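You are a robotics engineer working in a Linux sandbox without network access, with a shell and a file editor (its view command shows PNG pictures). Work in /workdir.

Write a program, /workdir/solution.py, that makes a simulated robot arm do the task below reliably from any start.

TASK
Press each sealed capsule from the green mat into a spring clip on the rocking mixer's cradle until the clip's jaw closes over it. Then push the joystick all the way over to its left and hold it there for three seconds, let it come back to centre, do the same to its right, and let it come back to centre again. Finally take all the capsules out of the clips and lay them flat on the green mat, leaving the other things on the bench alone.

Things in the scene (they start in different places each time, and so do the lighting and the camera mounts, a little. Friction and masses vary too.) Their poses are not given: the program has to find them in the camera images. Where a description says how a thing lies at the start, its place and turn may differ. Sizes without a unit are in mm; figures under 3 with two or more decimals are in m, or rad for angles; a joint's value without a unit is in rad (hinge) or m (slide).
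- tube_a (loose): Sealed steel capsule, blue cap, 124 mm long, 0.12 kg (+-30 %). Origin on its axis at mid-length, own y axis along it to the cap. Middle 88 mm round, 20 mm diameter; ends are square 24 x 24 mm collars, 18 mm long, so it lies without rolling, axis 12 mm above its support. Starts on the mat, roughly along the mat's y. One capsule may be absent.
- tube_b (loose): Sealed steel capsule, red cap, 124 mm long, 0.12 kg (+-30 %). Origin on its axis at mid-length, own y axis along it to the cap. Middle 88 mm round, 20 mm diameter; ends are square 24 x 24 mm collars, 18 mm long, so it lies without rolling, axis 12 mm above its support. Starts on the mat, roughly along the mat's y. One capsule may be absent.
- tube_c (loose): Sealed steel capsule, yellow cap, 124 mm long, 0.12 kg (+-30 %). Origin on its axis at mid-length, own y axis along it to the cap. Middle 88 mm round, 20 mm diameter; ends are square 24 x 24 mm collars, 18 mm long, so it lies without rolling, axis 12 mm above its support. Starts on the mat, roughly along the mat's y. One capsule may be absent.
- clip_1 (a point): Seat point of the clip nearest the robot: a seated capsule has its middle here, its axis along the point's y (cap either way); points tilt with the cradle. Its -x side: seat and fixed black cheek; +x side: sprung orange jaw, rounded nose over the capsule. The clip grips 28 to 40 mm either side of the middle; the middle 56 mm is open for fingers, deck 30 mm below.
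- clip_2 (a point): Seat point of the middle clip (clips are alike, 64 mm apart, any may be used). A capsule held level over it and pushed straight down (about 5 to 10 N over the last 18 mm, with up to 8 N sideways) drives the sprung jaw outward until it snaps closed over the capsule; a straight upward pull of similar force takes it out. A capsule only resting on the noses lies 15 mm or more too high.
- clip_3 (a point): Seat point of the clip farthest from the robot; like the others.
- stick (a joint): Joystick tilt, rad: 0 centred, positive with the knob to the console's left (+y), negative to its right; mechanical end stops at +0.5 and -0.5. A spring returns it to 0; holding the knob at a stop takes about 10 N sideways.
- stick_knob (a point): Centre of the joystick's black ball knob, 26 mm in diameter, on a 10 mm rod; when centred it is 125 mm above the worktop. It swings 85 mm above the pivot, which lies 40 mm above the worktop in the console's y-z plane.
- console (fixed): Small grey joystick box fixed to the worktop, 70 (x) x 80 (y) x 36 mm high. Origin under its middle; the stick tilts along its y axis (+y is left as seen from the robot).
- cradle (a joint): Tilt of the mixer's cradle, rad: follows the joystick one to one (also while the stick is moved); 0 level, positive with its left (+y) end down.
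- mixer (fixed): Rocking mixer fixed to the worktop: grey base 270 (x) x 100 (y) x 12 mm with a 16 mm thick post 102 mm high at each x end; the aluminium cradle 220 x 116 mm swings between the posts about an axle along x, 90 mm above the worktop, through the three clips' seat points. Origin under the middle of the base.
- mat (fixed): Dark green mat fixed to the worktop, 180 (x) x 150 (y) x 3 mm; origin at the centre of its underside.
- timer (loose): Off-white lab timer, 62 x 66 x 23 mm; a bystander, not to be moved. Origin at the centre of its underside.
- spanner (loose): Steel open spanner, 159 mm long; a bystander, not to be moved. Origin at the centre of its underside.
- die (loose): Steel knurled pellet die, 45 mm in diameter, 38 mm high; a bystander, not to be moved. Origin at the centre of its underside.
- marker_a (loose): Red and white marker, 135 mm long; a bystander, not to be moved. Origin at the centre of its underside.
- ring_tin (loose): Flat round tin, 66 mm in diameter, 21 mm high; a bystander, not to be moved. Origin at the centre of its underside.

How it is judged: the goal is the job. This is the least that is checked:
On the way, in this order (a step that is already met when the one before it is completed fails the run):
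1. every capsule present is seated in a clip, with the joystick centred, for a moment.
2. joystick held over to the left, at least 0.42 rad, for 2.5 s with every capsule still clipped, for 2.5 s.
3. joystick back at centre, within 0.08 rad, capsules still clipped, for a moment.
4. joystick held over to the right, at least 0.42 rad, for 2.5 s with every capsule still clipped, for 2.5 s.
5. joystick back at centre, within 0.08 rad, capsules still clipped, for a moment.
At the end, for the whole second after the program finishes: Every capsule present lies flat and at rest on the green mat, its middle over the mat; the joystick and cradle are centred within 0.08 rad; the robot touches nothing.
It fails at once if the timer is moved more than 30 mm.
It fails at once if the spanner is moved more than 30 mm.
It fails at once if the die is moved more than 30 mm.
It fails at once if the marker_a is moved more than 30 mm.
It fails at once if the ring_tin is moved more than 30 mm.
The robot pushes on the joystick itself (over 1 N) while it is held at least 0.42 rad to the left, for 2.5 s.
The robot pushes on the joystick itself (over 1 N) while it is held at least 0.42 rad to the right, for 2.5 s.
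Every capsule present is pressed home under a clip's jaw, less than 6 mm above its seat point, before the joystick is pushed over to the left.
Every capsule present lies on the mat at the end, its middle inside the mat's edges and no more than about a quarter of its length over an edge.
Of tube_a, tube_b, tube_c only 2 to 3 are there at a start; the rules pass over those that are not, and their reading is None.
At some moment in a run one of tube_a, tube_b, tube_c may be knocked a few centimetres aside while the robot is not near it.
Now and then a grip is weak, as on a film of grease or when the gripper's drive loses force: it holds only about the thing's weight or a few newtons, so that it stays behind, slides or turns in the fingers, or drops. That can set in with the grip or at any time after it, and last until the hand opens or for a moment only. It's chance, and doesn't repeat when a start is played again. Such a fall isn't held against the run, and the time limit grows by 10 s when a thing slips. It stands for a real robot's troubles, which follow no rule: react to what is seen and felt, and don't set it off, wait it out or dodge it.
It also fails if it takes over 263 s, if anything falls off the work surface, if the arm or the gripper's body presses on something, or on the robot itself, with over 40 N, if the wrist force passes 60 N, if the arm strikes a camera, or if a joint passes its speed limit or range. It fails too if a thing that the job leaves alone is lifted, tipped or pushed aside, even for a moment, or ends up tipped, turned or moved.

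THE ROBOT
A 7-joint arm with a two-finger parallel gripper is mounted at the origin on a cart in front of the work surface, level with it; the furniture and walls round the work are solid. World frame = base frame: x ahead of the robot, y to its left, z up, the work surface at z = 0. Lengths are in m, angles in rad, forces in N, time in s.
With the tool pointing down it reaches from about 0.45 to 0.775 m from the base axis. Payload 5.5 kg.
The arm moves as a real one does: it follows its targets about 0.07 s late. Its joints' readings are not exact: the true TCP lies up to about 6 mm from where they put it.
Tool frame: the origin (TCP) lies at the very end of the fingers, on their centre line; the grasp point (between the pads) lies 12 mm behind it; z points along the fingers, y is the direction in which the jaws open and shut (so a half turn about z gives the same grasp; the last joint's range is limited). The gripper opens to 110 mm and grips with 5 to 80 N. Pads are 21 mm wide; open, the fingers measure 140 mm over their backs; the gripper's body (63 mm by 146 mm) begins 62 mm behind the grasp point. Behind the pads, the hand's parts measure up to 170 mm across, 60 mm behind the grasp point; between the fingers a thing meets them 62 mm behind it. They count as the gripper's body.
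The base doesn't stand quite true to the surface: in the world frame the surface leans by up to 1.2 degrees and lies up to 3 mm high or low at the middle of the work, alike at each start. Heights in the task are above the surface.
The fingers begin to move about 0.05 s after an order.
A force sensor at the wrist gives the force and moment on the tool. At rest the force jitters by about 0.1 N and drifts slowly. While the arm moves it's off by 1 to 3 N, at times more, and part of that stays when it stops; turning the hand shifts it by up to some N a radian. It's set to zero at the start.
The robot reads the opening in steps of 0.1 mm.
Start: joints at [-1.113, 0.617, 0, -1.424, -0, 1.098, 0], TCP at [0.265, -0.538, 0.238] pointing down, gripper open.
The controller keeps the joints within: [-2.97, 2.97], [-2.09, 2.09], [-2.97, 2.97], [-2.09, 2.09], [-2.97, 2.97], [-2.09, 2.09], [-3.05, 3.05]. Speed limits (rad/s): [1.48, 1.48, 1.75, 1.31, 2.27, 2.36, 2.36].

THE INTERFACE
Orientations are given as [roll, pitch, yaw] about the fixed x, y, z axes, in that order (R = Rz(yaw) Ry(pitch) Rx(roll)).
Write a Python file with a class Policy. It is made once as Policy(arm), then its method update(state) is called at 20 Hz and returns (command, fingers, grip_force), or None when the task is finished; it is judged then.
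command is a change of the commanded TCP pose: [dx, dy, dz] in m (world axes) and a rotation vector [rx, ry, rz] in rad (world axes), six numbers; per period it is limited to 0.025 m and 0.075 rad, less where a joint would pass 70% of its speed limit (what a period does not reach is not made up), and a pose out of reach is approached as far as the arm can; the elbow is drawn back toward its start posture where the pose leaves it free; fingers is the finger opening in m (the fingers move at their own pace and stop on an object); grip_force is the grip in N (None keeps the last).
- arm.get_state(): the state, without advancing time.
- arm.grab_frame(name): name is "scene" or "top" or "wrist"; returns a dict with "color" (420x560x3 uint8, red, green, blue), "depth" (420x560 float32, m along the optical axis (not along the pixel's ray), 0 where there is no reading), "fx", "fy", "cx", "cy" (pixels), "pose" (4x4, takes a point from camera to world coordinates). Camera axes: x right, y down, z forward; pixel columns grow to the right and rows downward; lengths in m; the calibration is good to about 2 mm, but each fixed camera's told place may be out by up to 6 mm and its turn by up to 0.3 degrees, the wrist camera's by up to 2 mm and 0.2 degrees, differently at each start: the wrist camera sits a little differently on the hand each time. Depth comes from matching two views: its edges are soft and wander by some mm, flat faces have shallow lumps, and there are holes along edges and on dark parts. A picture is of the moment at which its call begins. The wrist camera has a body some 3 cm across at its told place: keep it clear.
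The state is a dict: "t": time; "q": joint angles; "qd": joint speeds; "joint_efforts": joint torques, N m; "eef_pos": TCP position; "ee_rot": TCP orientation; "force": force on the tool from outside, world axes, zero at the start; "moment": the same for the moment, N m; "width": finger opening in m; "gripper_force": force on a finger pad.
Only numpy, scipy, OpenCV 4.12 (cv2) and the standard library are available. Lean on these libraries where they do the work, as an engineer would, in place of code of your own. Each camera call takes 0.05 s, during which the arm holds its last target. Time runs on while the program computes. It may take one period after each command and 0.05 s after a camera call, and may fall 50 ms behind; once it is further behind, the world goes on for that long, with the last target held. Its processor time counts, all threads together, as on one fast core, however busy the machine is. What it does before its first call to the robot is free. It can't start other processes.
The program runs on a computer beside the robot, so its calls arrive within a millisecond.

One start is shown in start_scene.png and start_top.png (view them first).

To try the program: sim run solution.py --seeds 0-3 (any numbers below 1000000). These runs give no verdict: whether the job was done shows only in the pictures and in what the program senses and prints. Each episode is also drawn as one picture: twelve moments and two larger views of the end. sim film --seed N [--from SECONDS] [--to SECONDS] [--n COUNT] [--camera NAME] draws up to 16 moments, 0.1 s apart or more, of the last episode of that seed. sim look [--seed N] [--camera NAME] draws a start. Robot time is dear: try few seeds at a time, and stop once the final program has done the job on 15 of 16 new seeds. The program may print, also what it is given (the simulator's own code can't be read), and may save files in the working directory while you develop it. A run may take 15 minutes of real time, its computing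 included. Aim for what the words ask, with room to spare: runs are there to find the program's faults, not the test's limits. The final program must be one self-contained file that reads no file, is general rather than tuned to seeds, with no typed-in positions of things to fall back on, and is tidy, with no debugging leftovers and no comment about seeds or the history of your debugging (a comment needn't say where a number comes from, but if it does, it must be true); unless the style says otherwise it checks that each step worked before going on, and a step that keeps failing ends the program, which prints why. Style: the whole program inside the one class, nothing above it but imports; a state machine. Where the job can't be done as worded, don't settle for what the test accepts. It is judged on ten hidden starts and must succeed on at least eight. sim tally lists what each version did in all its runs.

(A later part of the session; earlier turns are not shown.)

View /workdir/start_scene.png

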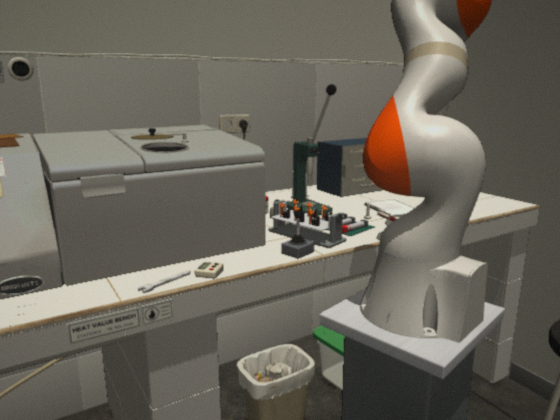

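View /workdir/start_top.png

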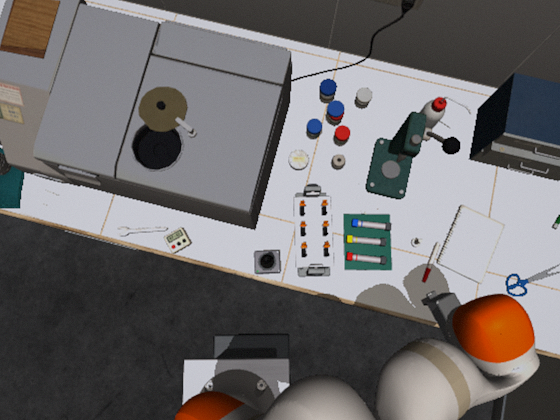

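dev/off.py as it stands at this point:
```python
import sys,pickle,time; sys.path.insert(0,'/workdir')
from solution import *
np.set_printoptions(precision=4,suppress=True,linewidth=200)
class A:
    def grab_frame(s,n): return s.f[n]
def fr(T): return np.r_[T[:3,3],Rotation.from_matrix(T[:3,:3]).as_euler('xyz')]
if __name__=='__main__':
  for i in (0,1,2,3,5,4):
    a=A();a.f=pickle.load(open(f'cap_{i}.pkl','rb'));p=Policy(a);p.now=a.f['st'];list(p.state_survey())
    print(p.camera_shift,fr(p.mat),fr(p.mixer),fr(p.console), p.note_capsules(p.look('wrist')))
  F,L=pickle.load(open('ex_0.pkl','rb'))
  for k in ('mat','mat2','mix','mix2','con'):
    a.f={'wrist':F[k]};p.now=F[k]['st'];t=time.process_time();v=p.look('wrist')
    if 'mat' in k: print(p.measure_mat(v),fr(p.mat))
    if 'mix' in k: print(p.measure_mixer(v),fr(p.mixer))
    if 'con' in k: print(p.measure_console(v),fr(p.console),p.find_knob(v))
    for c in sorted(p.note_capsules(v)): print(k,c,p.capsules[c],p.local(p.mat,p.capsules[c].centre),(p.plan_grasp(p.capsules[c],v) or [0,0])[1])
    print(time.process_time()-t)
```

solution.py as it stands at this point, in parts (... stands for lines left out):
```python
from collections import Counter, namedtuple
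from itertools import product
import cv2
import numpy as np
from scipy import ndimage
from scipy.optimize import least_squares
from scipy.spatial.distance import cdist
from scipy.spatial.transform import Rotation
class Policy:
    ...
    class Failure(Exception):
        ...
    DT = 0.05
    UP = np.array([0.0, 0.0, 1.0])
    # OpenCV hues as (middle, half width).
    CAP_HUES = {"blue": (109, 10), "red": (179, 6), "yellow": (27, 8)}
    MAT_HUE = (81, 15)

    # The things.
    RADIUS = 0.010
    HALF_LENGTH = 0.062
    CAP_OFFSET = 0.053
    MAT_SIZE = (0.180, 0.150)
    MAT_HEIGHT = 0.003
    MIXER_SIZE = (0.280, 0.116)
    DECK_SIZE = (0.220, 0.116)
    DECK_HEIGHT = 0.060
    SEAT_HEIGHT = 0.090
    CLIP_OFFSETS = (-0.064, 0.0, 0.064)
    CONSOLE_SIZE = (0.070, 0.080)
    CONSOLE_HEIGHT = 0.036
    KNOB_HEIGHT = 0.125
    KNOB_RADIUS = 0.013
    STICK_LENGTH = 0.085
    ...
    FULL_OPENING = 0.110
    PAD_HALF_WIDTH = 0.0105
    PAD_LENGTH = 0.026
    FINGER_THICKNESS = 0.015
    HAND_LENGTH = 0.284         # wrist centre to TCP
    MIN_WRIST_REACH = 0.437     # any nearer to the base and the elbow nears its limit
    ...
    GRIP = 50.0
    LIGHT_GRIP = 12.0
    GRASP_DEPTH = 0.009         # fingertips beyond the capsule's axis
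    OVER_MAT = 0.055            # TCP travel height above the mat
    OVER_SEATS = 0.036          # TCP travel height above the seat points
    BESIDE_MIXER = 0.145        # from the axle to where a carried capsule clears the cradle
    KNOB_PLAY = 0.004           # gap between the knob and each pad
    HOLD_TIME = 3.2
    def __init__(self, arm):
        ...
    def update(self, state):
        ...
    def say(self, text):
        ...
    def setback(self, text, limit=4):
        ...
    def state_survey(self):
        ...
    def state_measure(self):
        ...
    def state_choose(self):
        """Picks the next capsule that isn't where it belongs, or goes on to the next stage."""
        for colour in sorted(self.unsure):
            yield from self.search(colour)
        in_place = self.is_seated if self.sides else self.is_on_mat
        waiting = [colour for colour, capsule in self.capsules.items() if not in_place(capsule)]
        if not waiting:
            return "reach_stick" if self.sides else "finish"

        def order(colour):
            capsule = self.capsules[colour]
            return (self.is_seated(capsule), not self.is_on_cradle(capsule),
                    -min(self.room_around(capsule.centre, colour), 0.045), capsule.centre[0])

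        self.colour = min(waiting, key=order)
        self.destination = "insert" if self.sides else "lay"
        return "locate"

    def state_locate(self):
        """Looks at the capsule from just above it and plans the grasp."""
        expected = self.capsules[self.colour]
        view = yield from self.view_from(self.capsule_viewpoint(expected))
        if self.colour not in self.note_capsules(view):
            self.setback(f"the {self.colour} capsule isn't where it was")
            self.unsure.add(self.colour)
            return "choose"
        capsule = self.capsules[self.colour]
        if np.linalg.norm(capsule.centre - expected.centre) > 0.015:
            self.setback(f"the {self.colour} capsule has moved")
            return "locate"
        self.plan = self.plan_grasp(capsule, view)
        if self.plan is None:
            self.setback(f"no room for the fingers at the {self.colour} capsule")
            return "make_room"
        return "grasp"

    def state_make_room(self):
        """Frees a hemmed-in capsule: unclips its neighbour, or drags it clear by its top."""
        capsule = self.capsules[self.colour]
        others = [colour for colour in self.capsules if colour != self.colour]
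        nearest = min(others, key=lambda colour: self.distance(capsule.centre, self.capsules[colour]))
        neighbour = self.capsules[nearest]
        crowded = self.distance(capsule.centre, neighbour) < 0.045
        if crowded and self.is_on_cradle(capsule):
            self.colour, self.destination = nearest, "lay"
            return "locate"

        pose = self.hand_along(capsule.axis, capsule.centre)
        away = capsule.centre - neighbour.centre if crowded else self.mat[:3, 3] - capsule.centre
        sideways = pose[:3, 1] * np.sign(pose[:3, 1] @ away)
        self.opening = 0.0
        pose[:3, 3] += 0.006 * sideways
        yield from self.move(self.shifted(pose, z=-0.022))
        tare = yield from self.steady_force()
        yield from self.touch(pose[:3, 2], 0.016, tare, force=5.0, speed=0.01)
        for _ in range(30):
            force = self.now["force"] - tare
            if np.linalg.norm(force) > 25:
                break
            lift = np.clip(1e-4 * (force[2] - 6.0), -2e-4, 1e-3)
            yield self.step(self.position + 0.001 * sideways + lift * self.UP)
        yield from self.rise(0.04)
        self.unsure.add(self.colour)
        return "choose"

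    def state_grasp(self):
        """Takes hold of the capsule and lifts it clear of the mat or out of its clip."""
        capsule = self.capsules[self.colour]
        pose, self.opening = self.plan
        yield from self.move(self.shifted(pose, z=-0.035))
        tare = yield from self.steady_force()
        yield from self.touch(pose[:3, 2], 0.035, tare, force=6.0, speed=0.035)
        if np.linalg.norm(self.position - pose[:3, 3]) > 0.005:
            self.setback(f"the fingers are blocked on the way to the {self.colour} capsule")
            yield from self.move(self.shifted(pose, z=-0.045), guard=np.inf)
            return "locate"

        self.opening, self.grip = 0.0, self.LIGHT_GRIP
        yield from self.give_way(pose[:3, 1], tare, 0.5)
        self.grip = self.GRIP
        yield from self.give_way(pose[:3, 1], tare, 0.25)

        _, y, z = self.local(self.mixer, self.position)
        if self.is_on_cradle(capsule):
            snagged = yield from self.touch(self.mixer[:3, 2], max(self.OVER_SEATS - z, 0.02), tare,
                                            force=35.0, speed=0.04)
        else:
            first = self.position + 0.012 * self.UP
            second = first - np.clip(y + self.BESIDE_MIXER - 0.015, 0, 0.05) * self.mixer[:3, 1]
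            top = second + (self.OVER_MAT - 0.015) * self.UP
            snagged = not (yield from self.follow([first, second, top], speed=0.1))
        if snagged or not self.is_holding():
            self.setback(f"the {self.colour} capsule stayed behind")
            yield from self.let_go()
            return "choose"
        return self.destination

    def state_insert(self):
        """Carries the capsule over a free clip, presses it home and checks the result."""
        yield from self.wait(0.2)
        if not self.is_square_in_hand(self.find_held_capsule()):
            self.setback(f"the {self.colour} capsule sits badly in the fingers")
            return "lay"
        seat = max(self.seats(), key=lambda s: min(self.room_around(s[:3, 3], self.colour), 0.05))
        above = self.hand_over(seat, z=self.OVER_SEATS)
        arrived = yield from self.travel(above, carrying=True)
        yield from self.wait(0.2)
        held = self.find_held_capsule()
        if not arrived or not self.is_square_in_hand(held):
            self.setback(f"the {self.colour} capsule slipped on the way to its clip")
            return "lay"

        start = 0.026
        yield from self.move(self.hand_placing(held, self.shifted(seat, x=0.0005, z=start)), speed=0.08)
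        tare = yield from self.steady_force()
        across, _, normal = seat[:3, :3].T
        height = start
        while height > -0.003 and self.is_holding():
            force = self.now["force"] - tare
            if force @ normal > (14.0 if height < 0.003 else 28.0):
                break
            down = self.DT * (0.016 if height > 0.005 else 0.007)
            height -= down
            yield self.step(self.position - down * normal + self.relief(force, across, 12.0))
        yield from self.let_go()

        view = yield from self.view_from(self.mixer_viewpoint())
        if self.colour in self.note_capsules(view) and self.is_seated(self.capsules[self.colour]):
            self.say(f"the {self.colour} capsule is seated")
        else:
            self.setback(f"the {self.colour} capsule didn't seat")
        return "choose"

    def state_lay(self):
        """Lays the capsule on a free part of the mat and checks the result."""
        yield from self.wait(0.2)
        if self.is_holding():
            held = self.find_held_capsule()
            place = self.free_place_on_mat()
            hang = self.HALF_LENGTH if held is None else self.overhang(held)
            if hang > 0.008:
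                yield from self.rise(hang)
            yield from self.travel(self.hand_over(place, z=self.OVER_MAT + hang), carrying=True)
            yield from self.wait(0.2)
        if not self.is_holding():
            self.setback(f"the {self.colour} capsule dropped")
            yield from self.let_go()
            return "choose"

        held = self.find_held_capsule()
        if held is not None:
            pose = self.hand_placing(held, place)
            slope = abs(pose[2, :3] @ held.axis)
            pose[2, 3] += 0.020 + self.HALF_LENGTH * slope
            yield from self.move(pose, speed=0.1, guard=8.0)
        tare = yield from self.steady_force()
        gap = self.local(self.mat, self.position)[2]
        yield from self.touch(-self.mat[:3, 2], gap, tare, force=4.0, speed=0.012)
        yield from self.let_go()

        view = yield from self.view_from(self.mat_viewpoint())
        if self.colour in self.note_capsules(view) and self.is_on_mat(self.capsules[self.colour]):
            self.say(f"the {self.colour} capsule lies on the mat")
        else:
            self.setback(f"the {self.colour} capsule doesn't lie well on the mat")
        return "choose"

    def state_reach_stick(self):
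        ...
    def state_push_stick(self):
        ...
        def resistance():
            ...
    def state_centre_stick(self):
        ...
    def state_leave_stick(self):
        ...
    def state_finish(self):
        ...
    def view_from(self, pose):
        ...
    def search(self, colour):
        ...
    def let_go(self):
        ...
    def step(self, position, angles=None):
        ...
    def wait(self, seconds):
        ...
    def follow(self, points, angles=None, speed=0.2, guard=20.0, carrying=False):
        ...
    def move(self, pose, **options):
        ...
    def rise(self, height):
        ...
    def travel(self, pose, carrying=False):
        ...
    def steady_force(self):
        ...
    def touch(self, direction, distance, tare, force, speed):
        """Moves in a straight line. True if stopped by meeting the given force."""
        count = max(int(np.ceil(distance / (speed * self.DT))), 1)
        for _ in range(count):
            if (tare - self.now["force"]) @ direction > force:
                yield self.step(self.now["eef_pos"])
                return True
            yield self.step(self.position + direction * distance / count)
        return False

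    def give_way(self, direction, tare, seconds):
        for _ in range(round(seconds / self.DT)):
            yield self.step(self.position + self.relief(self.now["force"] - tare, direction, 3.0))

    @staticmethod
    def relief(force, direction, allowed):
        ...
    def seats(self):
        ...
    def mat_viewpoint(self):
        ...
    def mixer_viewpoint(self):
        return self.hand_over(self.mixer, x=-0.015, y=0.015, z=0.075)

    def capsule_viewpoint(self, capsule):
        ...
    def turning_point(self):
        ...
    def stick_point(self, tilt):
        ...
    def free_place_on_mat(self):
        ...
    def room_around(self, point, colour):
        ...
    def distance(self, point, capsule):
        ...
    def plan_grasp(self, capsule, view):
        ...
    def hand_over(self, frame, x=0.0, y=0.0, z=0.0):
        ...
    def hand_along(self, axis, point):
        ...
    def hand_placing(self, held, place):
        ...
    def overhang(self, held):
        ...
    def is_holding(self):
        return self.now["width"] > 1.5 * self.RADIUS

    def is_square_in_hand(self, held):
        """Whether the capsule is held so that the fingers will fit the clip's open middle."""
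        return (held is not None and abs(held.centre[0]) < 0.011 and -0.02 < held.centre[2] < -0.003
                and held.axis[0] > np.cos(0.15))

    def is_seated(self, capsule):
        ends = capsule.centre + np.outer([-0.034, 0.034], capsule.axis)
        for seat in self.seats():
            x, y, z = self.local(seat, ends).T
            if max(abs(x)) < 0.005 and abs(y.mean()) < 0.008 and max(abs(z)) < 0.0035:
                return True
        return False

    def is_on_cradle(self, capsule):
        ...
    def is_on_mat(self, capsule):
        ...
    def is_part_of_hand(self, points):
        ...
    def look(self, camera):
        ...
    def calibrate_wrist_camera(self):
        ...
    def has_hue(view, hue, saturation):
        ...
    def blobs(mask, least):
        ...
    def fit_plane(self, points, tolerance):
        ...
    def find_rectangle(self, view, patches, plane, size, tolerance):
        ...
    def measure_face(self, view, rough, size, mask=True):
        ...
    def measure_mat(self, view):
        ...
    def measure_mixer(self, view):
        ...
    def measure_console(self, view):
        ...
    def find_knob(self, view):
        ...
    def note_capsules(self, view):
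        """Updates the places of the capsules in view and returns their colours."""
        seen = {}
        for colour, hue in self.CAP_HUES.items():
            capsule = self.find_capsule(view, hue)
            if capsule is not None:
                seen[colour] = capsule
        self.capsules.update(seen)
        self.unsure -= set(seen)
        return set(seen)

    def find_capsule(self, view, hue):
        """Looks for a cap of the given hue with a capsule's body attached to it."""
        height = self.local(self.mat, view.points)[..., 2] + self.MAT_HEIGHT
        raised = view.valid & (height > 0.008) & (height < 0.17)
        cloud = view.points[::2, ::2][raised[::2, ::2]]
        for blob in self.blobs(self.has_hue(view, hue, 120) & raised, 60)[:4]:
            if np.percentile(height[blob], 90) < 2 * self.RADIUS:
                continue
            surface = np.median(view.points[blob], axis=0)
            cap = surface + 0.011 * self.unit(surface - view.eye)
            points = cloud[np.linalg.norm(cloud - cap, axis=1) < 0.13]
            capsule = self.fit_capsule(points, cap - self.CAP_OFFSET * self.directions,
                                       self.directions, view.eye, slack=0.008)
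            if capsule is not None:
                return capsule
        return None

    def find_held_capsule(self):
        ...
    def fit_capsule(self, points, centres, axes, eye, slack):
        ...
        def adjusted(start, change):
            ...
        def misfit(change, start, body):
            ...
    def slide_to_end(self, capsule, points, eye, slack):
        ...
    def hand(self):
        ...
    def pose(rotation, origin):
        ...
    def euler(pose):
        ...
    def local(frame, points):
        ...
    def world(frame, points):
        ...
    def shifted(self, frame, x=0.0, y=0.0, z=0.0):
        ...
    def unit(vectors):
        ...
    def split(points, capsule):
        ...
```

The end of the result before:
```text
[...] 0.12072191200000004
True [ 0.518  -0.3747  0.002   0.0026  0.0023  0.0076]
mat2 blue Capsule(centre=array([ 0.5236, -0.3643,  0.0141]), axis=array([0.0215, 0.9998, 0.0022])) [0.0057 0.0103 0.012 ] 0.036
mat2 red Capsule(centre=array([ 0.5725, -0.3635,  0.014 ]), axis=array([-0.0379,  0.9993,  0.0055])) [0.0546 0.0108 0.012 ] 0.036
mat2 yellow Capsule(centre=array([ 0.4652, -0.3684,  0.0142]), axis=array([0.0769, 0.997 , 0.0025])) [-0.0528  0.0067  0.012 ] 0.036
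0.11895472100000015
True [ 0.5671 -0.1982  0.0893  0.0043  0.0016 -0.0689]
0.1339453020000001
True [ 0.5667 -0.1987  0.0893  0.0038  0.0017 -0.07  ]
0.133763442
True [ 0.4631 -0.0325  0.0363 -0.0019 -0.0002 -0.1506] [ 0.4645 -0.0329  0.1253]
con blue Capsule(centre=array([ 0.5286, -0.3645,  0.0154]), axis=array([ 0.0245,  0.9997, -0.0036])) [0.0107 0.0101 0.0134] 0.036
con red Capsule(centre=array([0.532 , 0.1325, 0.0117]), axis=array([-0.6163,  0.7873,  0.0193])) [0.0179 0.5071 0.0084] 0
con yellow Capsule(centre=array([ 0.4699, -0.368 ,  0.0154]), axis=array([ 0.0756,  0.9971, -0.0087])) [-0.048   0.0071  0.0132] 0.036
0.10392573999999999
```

```bash
cd /workdir; cat > dev/ed.py <<'E'
def sub(*pairs):
    s=open('/workdir/solution.py').read()
    for a,b in zip(pairs[::2],pairs[1::2]):
        assert s.count(a)==1,(s.count(a),a)
        s=s.replace(a,b)
    open('/workdir/solution.py','w').write(s)
E
cd dev; python3 - <<'E'
from ed import sub
sub('''            if capsule is not None:
                return capsule
        return None
''','''            if capsule is not None and self.looks_right(capsule, points, view.points[blob], view.eye):
                return capsule
        return None

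    def looks_right(self, capsule, points, cap_points, eye):
        """Tells a capsule from other things by its broad cap and its long, free, round body."""
        toward = self.unit(self.split(eye, capsule)[1])
        across = (cap_points - capsule.centre) @ np.cross(toward, capsule.axis)
        along, radial = self.split(points, capsule)
        misfit = abs(np.linalg.norm(radial, axis=1) - self.RADIUS)
        near = (abs(along) < 0.042) & (radial @ toward > 0.003) & (misfit < 0.007)
        on_body = near & (misfit < 0.002)
        return np.ptp(across) > 0.016 and on_body.sum() > 0.65 * near.sum() and np.ptp(along[on_body]) > 0.05
''')
E
OMP_NUM_THREADS=1 python3 off.py | tail -16 | cut -c1-100
cat > wrap.py <<'E'

import pickle, os, time
np.set_printoptions(precision=4,suppress=True,linewidth=200)
_P=Policy
class Policy(_P):
    def __init__(s,arm):
        super().__init__(arm); s.log=[]; s.frames=[]; s.last=None
        g=arm.grab_frame
        class W:
            def grab_frame(_,n):
                f=g(n); s.frames.append((s.state,n,dict(f),dict(s.now))); return f
        s.arm=W()
    def update(s,st):
        try: r=super().update(st)
        except Exception:
            import traceback; print(traceback.format_exc()); r=None
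        s.log.append((s.state,dict(st),s.position.copy()))
        if r is None:
            n=f'/workdir/dev/log_{int(time.time())%100000}_{np.random.default_rng().integers(100)}.pkl'; print(n)
            pickle.dump(dict(log=s.log,frames=s.frames,mat=s.mat,mixer=s.mixer,console=s.console,knob=s.knob,shift=s.camera_shift),open(n,'wb'))
            q=np.array([l[1]['q'] for l in s.log]); print('qmax',abs(q).max(0),'final',{c:(s.local(s.mat,k.centre)*1000).round(1) for c,k in s.capsules.items()})
        return r
    def say(s,t):
        if 'seat' in t and s.colour: k=s.capsules[s.colour]; t+=str((s.local(s.mixer,k.centre)*1000).round(1))
        super().say(t)
    def find_held_capsule(s):
        h=super().find_held_capsule()
        if h is None or np.abs(h.centre-[0,0,-.009]).max()>.0015 or h.axis[0]<.9995: print('   held',round(s.now['t'],1),h and ((h.centre*1000).round(1),h.axis))
        return h
E
cat > go.sh <<'E'
cd /workdir; cat solution.py dev/wrap.py $2 > dev/run.py; sim run dev/run.py --seeds $1
E
sh go.sh 4; df -h . | tail -1
```

```text
mat red Capsule(centre=array([ 0.5733, -0.3624,  0.0139]), axis=array([-0.0349,  0.9994,  0.0051])) 
mat yellow Capsule(centre=array([ 0.466 , -0.3668,  0.0141]), axis=array([0.0724, 0.9974, 0.0029])) 
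0.103587612
True [ 0.518  -0.3747  0.002   0.0026  0.0023  0.0076]
mat2 blue Capsule(centre=array([ 0.5236, -0.3643,  0.0141]), axis=array([0.0215, 0.9998, 0.0022])) [
mat2 red Capsule(centre=array([ 0.5725, -0.3635,  0.014 ]), axis=array([-0.0379,  0.9993,  0.0055]))
mat2 yellow Capsule(centre=array([ 0.4652, -0.3684,  0.0142]), axis=array([0.0769, 0.997 , 0.0025]))
0.1052961899999999
True [ 0.5671 -0.1982  0.0893  0.0043  0.0016 -0.0689]
0.11649382200000002
True [ 0.5667 -0.1987  0.0893  0.0038  0.0017 -0.07  ]
0.10811992399999992
True [ 0.4631 -0.0325  0.0363 -0.0019 -0.0002 -0.1506] [ 0.4645 -0.0329  0.1253]
con blue Capsule(centre=array([ 0.5286, -0.3645,  0.0154]), axis=array([ 0.0245,  0.9997, -0.0036]))
con yellow Capsule(centre=array([ 0.4699, -0.368 ,  0.0154]), axis=array([ 0.0756,  0.9971, -0.0087]
0.08879767700000007
seed 4: ran (94.81 s, 1.06 s of it while the program computed)
  peaks (forces smoothed over 0.04 s; joint_speed as a share of its limit): {'wrist_N': 25.34, 'joint_speed': 0.55}
  printed:
    [   4.2 s] measure: found capsules: blue, red, yellow
    [  17.3 s] insert: the yellow capsule is seated[-63.7   0.2  -0. ]
    [  30.2 s] insert: the blue capsule is seated[0.3 1.3 0. ]
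    [  43.9 s] insert: the red capsule didn't seat[ 63.7 -16.1   0. ]
    [  45.1 s] locate: the red capsule has moved
    [  56.2 s] insert: the red capsule didn't seat[ 64.3 -16.4   0.2]
    [  57.4 s] locate: the red capsule has moved
    [  68.5 s] insert: the red capsule didn't seat[ 64.2 -16.3   0.2]
    [  69.7 s] locate: the red capsule has moved
    [  80.8 s] insert: the red capsule didn't seat[ 64.2 -16.4   0.3]
    [  82.1 s] locate: the red capsule has moved
    [  93.2 s] insert: giving up: the red capsule didn't seat (5 times)[ 64.3 -16.4   0.2]
    /workdir/dev/log_88835_94.pkl
    qmax [1.113  1.1045 0.0546 1.7038 0.0478 1.0983 1.3335] final {'blue': array([ 50.1, 177.5,  86.9]), 'red': array([112.7, 154.8,  87.1]), 'yellow': array([-13.5, 182.6,  86.9])}
seed 4 drawn, picture: /workdir/pics/film_8_4.png
1 run
/dev/vda        252G  1.8G   80G   3% /
```

```bash
cd /workdir/dev; cat > fr.py <<'E'
import sys,pickle,cv2,numpy as np
D=pickle.load(open(sys.argv[1],'rb')); a,b=float(sys.argv[2]),float(sys.argv[3])
ims=[]
for s,n,f,st in D['frames']:
    if a<=st['t']<=b:
        im=f['color'][...,::-1].copy(); cv2.putText(im,f"{s} {st['t']:.1f}",(5,410),0,.7,(0,255,255),2); ims.append(im)
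ims=ims[:9]
while len(ims)%3: ims.append(ims[0]*0)
cv2.imwrite('a.png',np.vstack([np.hstack(ims[i:i+3]) for i in range(0,len(ims),3)]))
E
cat > tr.py <<'E'
import sys,pickle,numpy as np
np.set_printoptions(precision=1,suppress=True)
D=pickle.load(open(sys.argv[1],'rb')); a,b=float(sys.argv[2]),float(sys.argv[3]); T=D[sys.argv[4]]
for s,st,p in [l for l in D['log'] if a<=l[1]['t']<=b][::int(sys.argv[5])]:
    print(s,f"{st['t']:.2f}",(p-T[:3,3])@T[:3,:3]*1000,(st['eef_pos']-T[:3,3])@T[:3,:3]*1000,'F',st['force']@T[:3,:3],f"w {st['width']*1000:.1f} {st['gripper_force']:.0f}")
E
python3 fr.py log_88835_94.pkl 29 46; python3 tr.py log_88835_94.pkl 13 16.5 mixer 2; python3 tr.py log_88835_94.pkl 47 51 mixer 3
```

View /workdir/dev/a.png

```text
insert 13.02 [-63.5   0.2  12.1] [-63.5   0.2  13.8] F [ 0.   0.6 -0.7] w 19.2 50
insert 13.12 [-63.5   0.2  10.5] [-63.5   0.2  12.2] F [-0.   0.6 -1.2] w 19.2 50
insert 13.22 [-63.5   0.2   8.9] [-63.5   0.3  10.6] F [ 0.   1.1 -1. ] w 19.2 50
insert 13.32 [-63.5   0.2   7.3] [-63.5   0.3   9. ] F [-3.7  1.   5.1] w 19.2 50
insert 13.42 [-63.5   0.2   5.7] [-63.9   0.2   7.4] F [-8.2  1.1  8.3] w 19.2 50
insert 13.52 [-63.5   0.2   4.1] [-64.1   0.2   5.8] F [-8.7  0.3  6.5] w 19.2 50
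insert 13.62 [-63.5   0.2   2.5] [-64.2   0.2   4.1] F [-9.6  0.7  4.6] w 19.2 50
insert 13.72 [-63.5   0.2   0.9] [-64.2   0.3   2.5] F [-9.7  0.4  3.4] w 19.2 50
insert 13.82 [-63.5   0.2  -0.7] [-64.3   0.3   0.8] F [-9.4  0.1  1.9] w 19.2 50
insert 13.92 [-63.5   0.2  -2.3] [-64.3   0.3  -0.8] F [-9.4  0.3  0.8] w 19.2 50
insert 14.02 [-63.5   0.2  -3.9] [-64.3   0.3  -2.4] F [-9.3  0.4  0.3] w 19.2 50
insert 14.12 [-63.5   0.2  -5.1] [-64.3   0.3  -4.1] F [-8.1  0.6 -1.4] w 19.2 50
insert 14.22 [-63.5   0.2  -5.8] [-64.3   0.3  -5.3] F [-7.8  0.4 -2.2] w 19.2 50
insert 14.32 [-63.5   0.2  -6.5] [-64.2   0.3  -6. ] F [-7.4  0.5 -2.6] w 19.2 50
insert 14.42 [-63.5   0.2  -7.2] [-64.2   0.3  -6.7] F [-6.8  0.4 -2.6] w 19.2 50
insert 14.52 [-63.5   0.2  -7.9] [-64.2   0.3  -7.4] F [-6.4  0.4 -2.6] w 19.2 50
insert 14.62 [-63.5   0.2  -8.6] [-64.1   0.3  -8.1] F [-5.8  0.5 -2.7] w 19.2 50
insert 14.72 [-63.5   0.2  -9.3] [-63.9   0.3  -8.7] F [-2.4  0.8 -2.1] w 19.2 50
insert 14.82 [-63.5   0.2 -10. ] [-63.6   0.3  -9.2] F [-4.4  1.3 12. ] w 19.2 50
insert 14.92 [-63.5   0.2 -10. ] [-63.6   0.3  -9.4] F [-8.2  2.8 28.5] w 19.2 50
insert 15.02 [-63.5   0.2 -10. ] [-63.4   0.2  -9.9] F [ 0.   0.1 -0. ] w 31.5 0
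insert 15.12 [-63.5   0.2 -10. ] [-63.5   0.2 -10. ] F [0.  0.2 0.2] w 33.7 0
insert 15.22 [-63.5   0.2 -10. ] [-63.5   0.2 -10. ] F [-0.   0.1  0.2] w 33.9 0
insert 15.32 [-63.5   0.2  -9.4] [-63.5   0.2  -9.9] F [0.2 0.1 0. ] w 33.9 0
insert 15.42 [-63.5   0.2  -6.7] [-63.5   0.2  -9.4] F [0.1 0.  0. ] w 33.9 0
insert 15.52 [-63.5   0.2  -0.5] [-63.5   0.3  -6.8] F [-0.1 -0.2 -1.1] w 33.9 0
insert 15.62 [-63.5   0.2   7.8] [-63.5   0.2  -1. ] F [-0.3  0.2 -0.6] w 33.9 0
insert 15.72 [-63.5   0.2  16.6] [-63.5   0.2   7.1] F [-0.1 -0.5 -0.3] w 33.9 0
insert 15.82 [-63.5   0.2  24.1] [-63.5   0.2  15.8] F [-0.8  0.6 -0.1] w 33.9 0
insert 15.92 [-63.5   0.2  28.5] [-63.4   0.2  23.4] F [ 0.3 -0.2  0.2] w 33.9 0
insert 16.02 [-63.5   0.2  29.9] [-63.4   0.2  28.1] F [-0.4 -0.3  0.3] w 33.9 0
insert 16.12 [-63.5   0.2  30.3] [-63.4   0.2  29.8] F [0.2 0.2 0.1] w 33.9 0
insert 16.22 [-63.5   0.2  33.3] [-63.5   0.2  30.4] F [-0.2  0.2 -0.7] w 43.2 0
insert 16.32 [-63.4   0.2  42.8] [-63.6   0.3  33.2] F [-0.1 -0.1 -1.8] w 79.5 0
insert 16.42 [-61.8   0.7  57.2] [-63.5   0.4  42. ] F [-0.5  0.6 -1.4] w 105.8 0
grasp 47.01 [63.4  0.5 15.3] [63.4  0.5 19.1] F [ 0.6 -0.   0.1] w 36.1 0
grasp 47.16 [63.4  0.5 10.1] [63.4  0.6 13.9] F [-0.1 -0.2  0.3] w 36.1 0
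grasp 47.31 [63.4  0.5  4.8] [63.4  0.6  8.6] F [-0.6  0.2  0.3] w 36.1 0
grasp 47.46 [63.4  0.6 -0.4] [63.4  0.6  3.4] F [ 0.5 -0.1  0.1] w 36.1 0
grasp 47.61 [63.4  0.6 -5.7] [63.4  0.6 -1.9] F [-0.1  0.2 -0. ] w 36.1 0
grasp 47.76 [63.4  0.6 -9.2] [63.4  0.6 -7.1] F [ 0.9 -0.4  0.2] w 36.1 0
grasp 47.91 [63.4  0.6 -9.2] [63.4  0.6 -9.2] F [-0.2  0.5  0.1] w 19.6 12
grasp 48.06 [63.4  0.6 -9.2] [63.4  0.6 -9.2] F [ 0.   0.4 -0.5] w 19.6 12
grasp 48.21 [63.4  0.6 -9.2] [63.4  0.6 -9.2] F [ 0.   0.2 -0.6] w 19.6 12
grasp 48.36 [63.4  0.6 -9.2] [63.4  0.6 -9.2] F [ 0.1  0.3 -0.7] w 19.2 50
grasp 48.51 [63.4  0.6 -7.2] [63.4  0.6 -9.2] F [ 0.2  0.2 -0.8] w 19.2 50
grasp 48.66 [63.4  0.6 -1.3] [62.9  0.6 -5.9] F [-5.3  0.5 -7.2] w 19.2 50
grasp 48.81 [63.4  0.6  4.6] [62.6  0.6 -0.1] F [-7.4  0.3 -3.7] w 19.2 50
grasp 48.96 [63.4  0.6 10.5] [62.8  0.5  5.9] F [-5.6 -0.1 -0.1] w 19.2 50
grasp 49.11 [63.4  0.6 16.4] [63.4  0.6 12.1] F [ 0.5  0.7 -2. ] w 19.2 50
grasp 49.26 [63.4  0.6 22.3] [63.4  0.6 17.9] F [-0.5  0.1 -1.9] w 19.2 50
grasp 49.41 [63.4  0.6 28.1] [63.4  0.6 23.8] F [ 0.3 -0.2 -0.9] w 19.2 50
grasp 49.56 [63.4  0.6 34. ] [63.4  0.6 29.7] F [ 1.2  0.1 -2.1] w 19.2 50
insert 49.71 [63.4  0.6 36. ] [63.4  0.6 35.3] F [ 0.4 -0.  -0.3] w 19.2 50
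insert 49.86 [63.5  0.5 36. ] [63.4  0.6 36. ] F [ 0.1  0.2 -1.6] w 19.2 50
insert 50.06 [63.7  0.3 36. ] [63.4  0.5 35.9] F [-0.  -0.  -1.5] w 19.2 50
insert 50.21 [63.9  0.1 36. ] [63.7  0.3 35.9] F [ 0.2 -0.  -1.3] w 19.2 50
insert 50.36 [64. -0. 36.] [63.9  0.  35.9] F [ 0.   0.3 -1.7] w 19.2 50
insert 50.51 [64. -0. 36.] [63.9  0.  35.9] F [ 0.1  0.2 -1.6] w 19.2 50
insert 50.71 [64.   0.  34.7] [64.   0.  35.8] F [-0.1  0.  -1.4] w 19.2 50
insert 50.86 [64.2  0.1 28. ] [64.1  0.1 33.3] F [ 0.7  0.  -0.8] w 19.2 50
```

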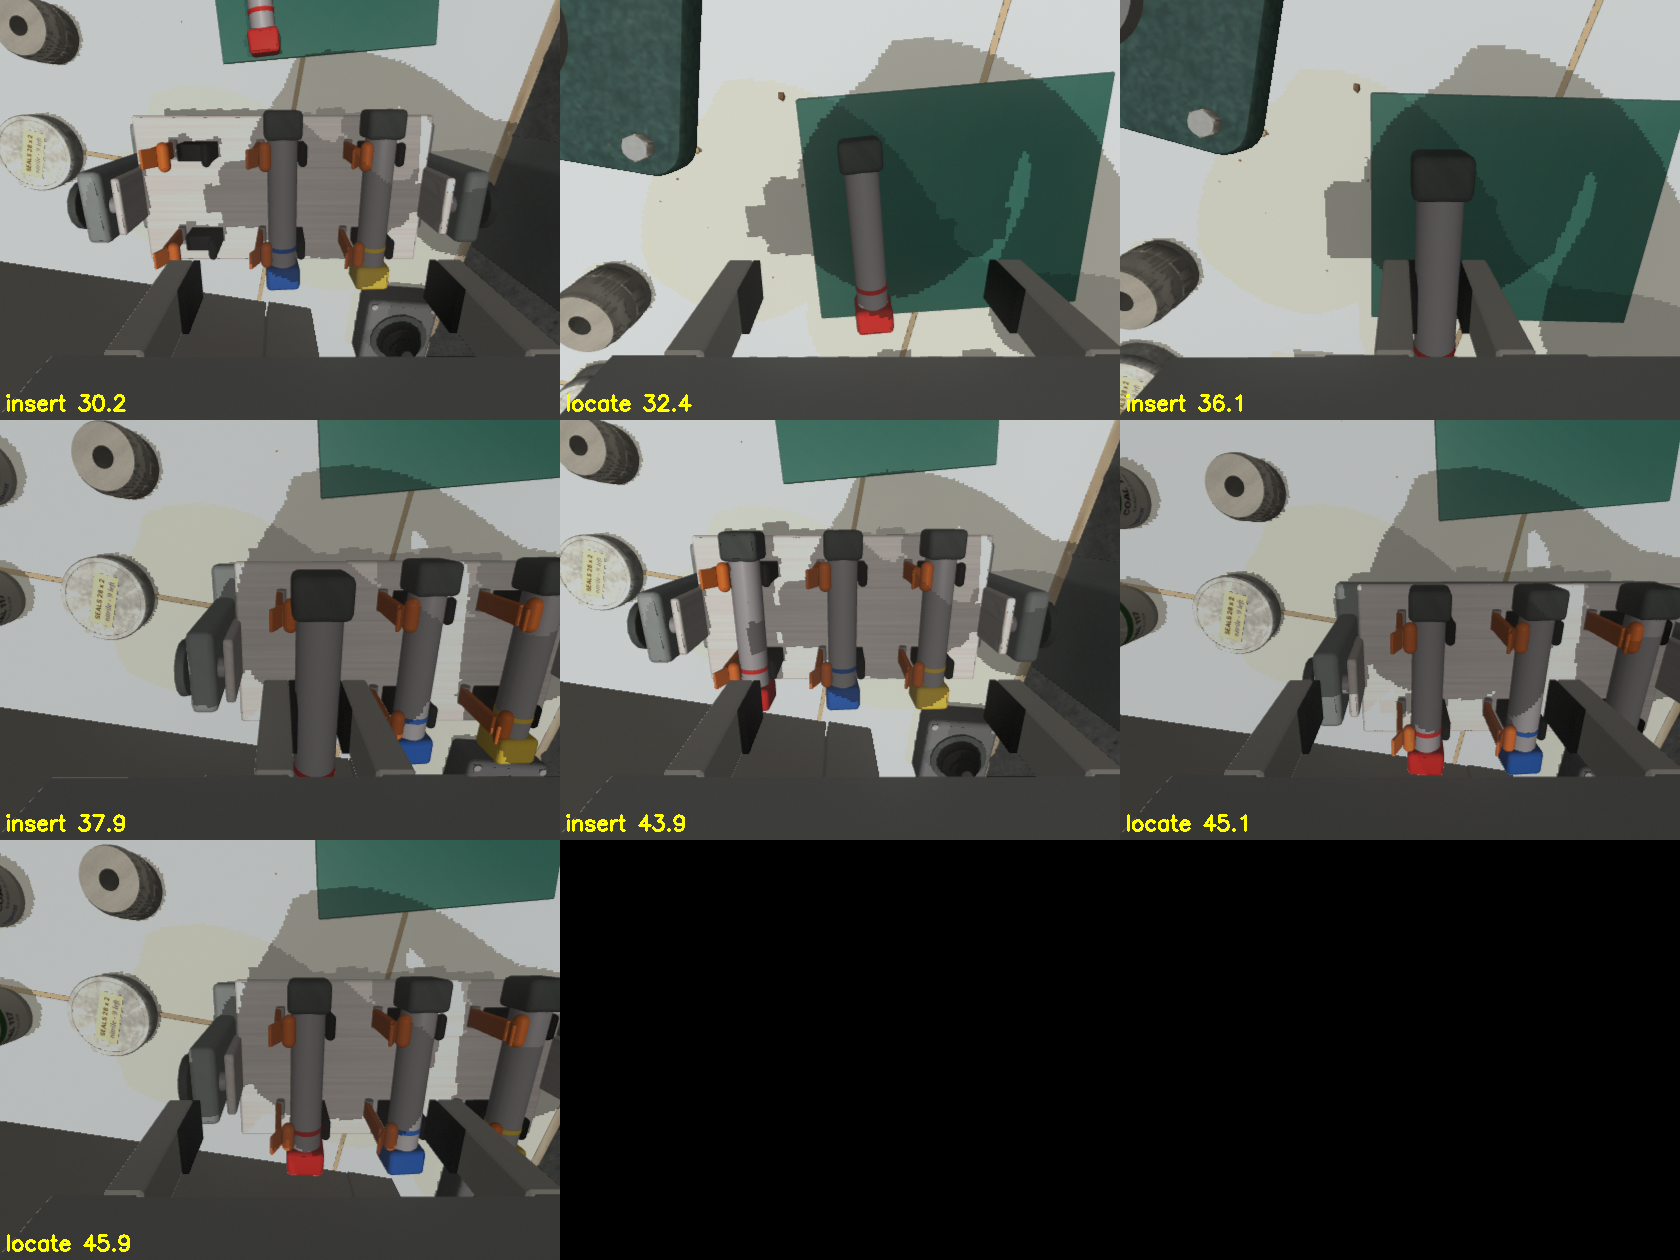

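```bash
cd /workdir/dev; python3 - <<'E'
from ed import sub
sub('''            cap = surface + 0.011 * self.unit(surface - view.eye)
            points = cloud[np.linalg.norm(cloud - cap, axis=1) < 0.13]
            capsule = self.fit_capsule(points, cap - self.CAP_OFFSET * self.directions,
                                       self.directions, view.eye, slack=0.008)
            if capsule is not None and self.looks_right(capsule, points, view.points[blob], view.eye):
                return capsule
''','''            mark = surface + 0.011 * self.unit(surface - view.eye)
            points = cloud[np.linalg.norm(cloud - mark, axis=1) < 0.13]
            for offset, thin in ((self.CAP_OFFSET, False), (self.RING_OFFSET, True)):
                capsule = self.fit_capsule(points, mark - offset * self.directions, self.directions,
                                           view.eye, slack=0.008)
                if (capsule is not None and thin == (np.std(view.points[blob] @ capsule.axis) < 0.002)
                        and self.looks_right(capsule, points, view.points[blob], view.eye)):
                    return capsule
''',
'''Looks for a cap of the given hue with a capsule's body attached to it.''','''Looks for a cap of the given hue, or the thin ring beside it, on a capsule's body.''',
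'''    CAP_OFFSET = 0.053
''','''    CAP_OFFSET = 0.053
    RING_OFFSET = 0.036
''',
'x=-0.015, y=0.015, z=0.075','x=0.01, y=0.015, z=0.075',
'''        in_place = self.is_seated if self.sides else self.is_on_mat
        waiting = [colour for colour, capsule in self.capsules.items() if not in_place(capsule)]
''','''        self.destination = "insert" if self.sides else "lay"
        waiting = [colour for colour, capsule in self.capsules.items() if not self.has_arrived(capsule)]
''',
'''key=order)
        self.destination = "insert" if self.sides else "lay"
''','''key=order)
''',
'''        if np.linalg.norm(capsule.centre - expected.centre) > 0.015:''','''        if self.has_arrived(capsule):
            self.setback(f"the {self.colour} capsule is in place after all")
            return "choose"
        if np.linalg.norm(capsule.centre - expected.centre) > 0.015:''',
'''    def is_seated(self''','''    def has_arrived(self, capsule):
        return self.is_seated(capsule) if self.destination == "insert" else self.is_on_mat(capsule)

    def is_seated(self''',
'''(14.0 if height < 0.003 else 28.0):
                break
            down = self.DT * (0.016 if height > 0.005 else 0.007)''','''(6.0 if height < 0.003 else 22.0):
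                yield from self.stop(-normal)
                break
            down = self.DT * (0.012 if height > 0.004 else 0.005)''',
'''                yield self.step(self.now["eef_pos"])
                return True''','''                yield from self.stop(direction)
                return True''',
'''    def give_way(''','''    def stop(self, direction):
        """Takes the target back to just short of where the lagging arm has got to."""
        lead = (self.position - self.now["eef_pos"]) @ direction
        yield self.step(self.position - (lead + 0.0003) * direction)

    def give_way(''',
'''        yield from self.move(self.shifted(pose, z=-0.035))
        tare = yield from self.steady_force()
        yield from self.touch(pose[:3, 2], 0.035, tare, force=6.0, speed=0.035)''','''        yield from self.move(self.shifted(pose, z=-0.035), speed=0.1)
        tare = yield from self.steady_force()
        yield from self.touch(pose[:3, 2], 0.035, tare, force=4.0, speed=0.018)''',
'''pose[2, 3] += 0.020 + self.HALF_LENGTH * slope
            yield from self.move(pose, speed=0.1, guard=8.0)''','''pose[2, 3] += 0.012 + self.HALF_LENGTH * slope
            yield from self.move(pose, speed=0.06, guard=8.0)''',
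'force=4.0, speed=0.012','force=3.0, speed=0.009',
'''        for _ in range(30):''','''        for _ in range(60):''',
'''np.clip(1e-4 * (force[2] - 6.0), -2e-4, 1e-3)
            yield self.step(self.position + 0.001 * sideways''','''1e-5 * (force[2] - 6.0)
            yield self.step(self.position + 0.0005 * sideways''',
)
E
rm log_*; sh go.sh 4
```

```text
seed 4: ran (49.76 s, 0.56 s of it while the program computed)
  peaks (forces smoothed over 0.04 s; joint_speed as a share of its limit): {'wrist_N': 11.84, 'joint_speed': 0.42}
  printed:
    [   4.2 s] measure: found capsules: blue, red, yellow
    [  18.9 s] insert: the yellow capsule is seated[-63.5   1.2  -0. ]
    [  33.6 s] insert: the blue capsule is seated[ 0.6  1.3 -0. ]
    [  48.3 s] insert: the red capsule is seated[64.1  1.3  0.1]
    Traceback (most recent call last):
      File "/workdir/dev/run.py", line 957, in update
        try: r=super().update(st)
               ~~~~~~~~~~~~~~^^^^
      File "/workdir/dev/run.py", line 115, in update
        return next(self.steps), self.opening, self.grip
               ~~~~^^^^^^^^^^^^
      File "/workdir/dev/run.py", line 356, in state_reach_stick
        attitude = Rotation.from_euler("xzyz", [np.pi, -0.36, -lean, bearing])
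      File "scipy/spatial/transform/_rotation.pyx", line 1413, in scipy.spatial.transform._rotation.Rotation.from_euler
    ValueError: Expected axis specification to be a non-empty string of upto 3 characters, got xzyz
    
    /workdir/dev/log_14853_31.pkl
    qmax [1.113  1.1052 0.0546 1.7045 0.0478 1.0983 1.3282] final {'blue': array([ 50.4, 176.9,  86.8]), 'red': array([113.7, 172. ,  87. ]), 'yellow': array([-13.5, 181.9,  86.8])}
seed 4 drawn, picture: /workdir/pics/film_9_4.png
1 run
```

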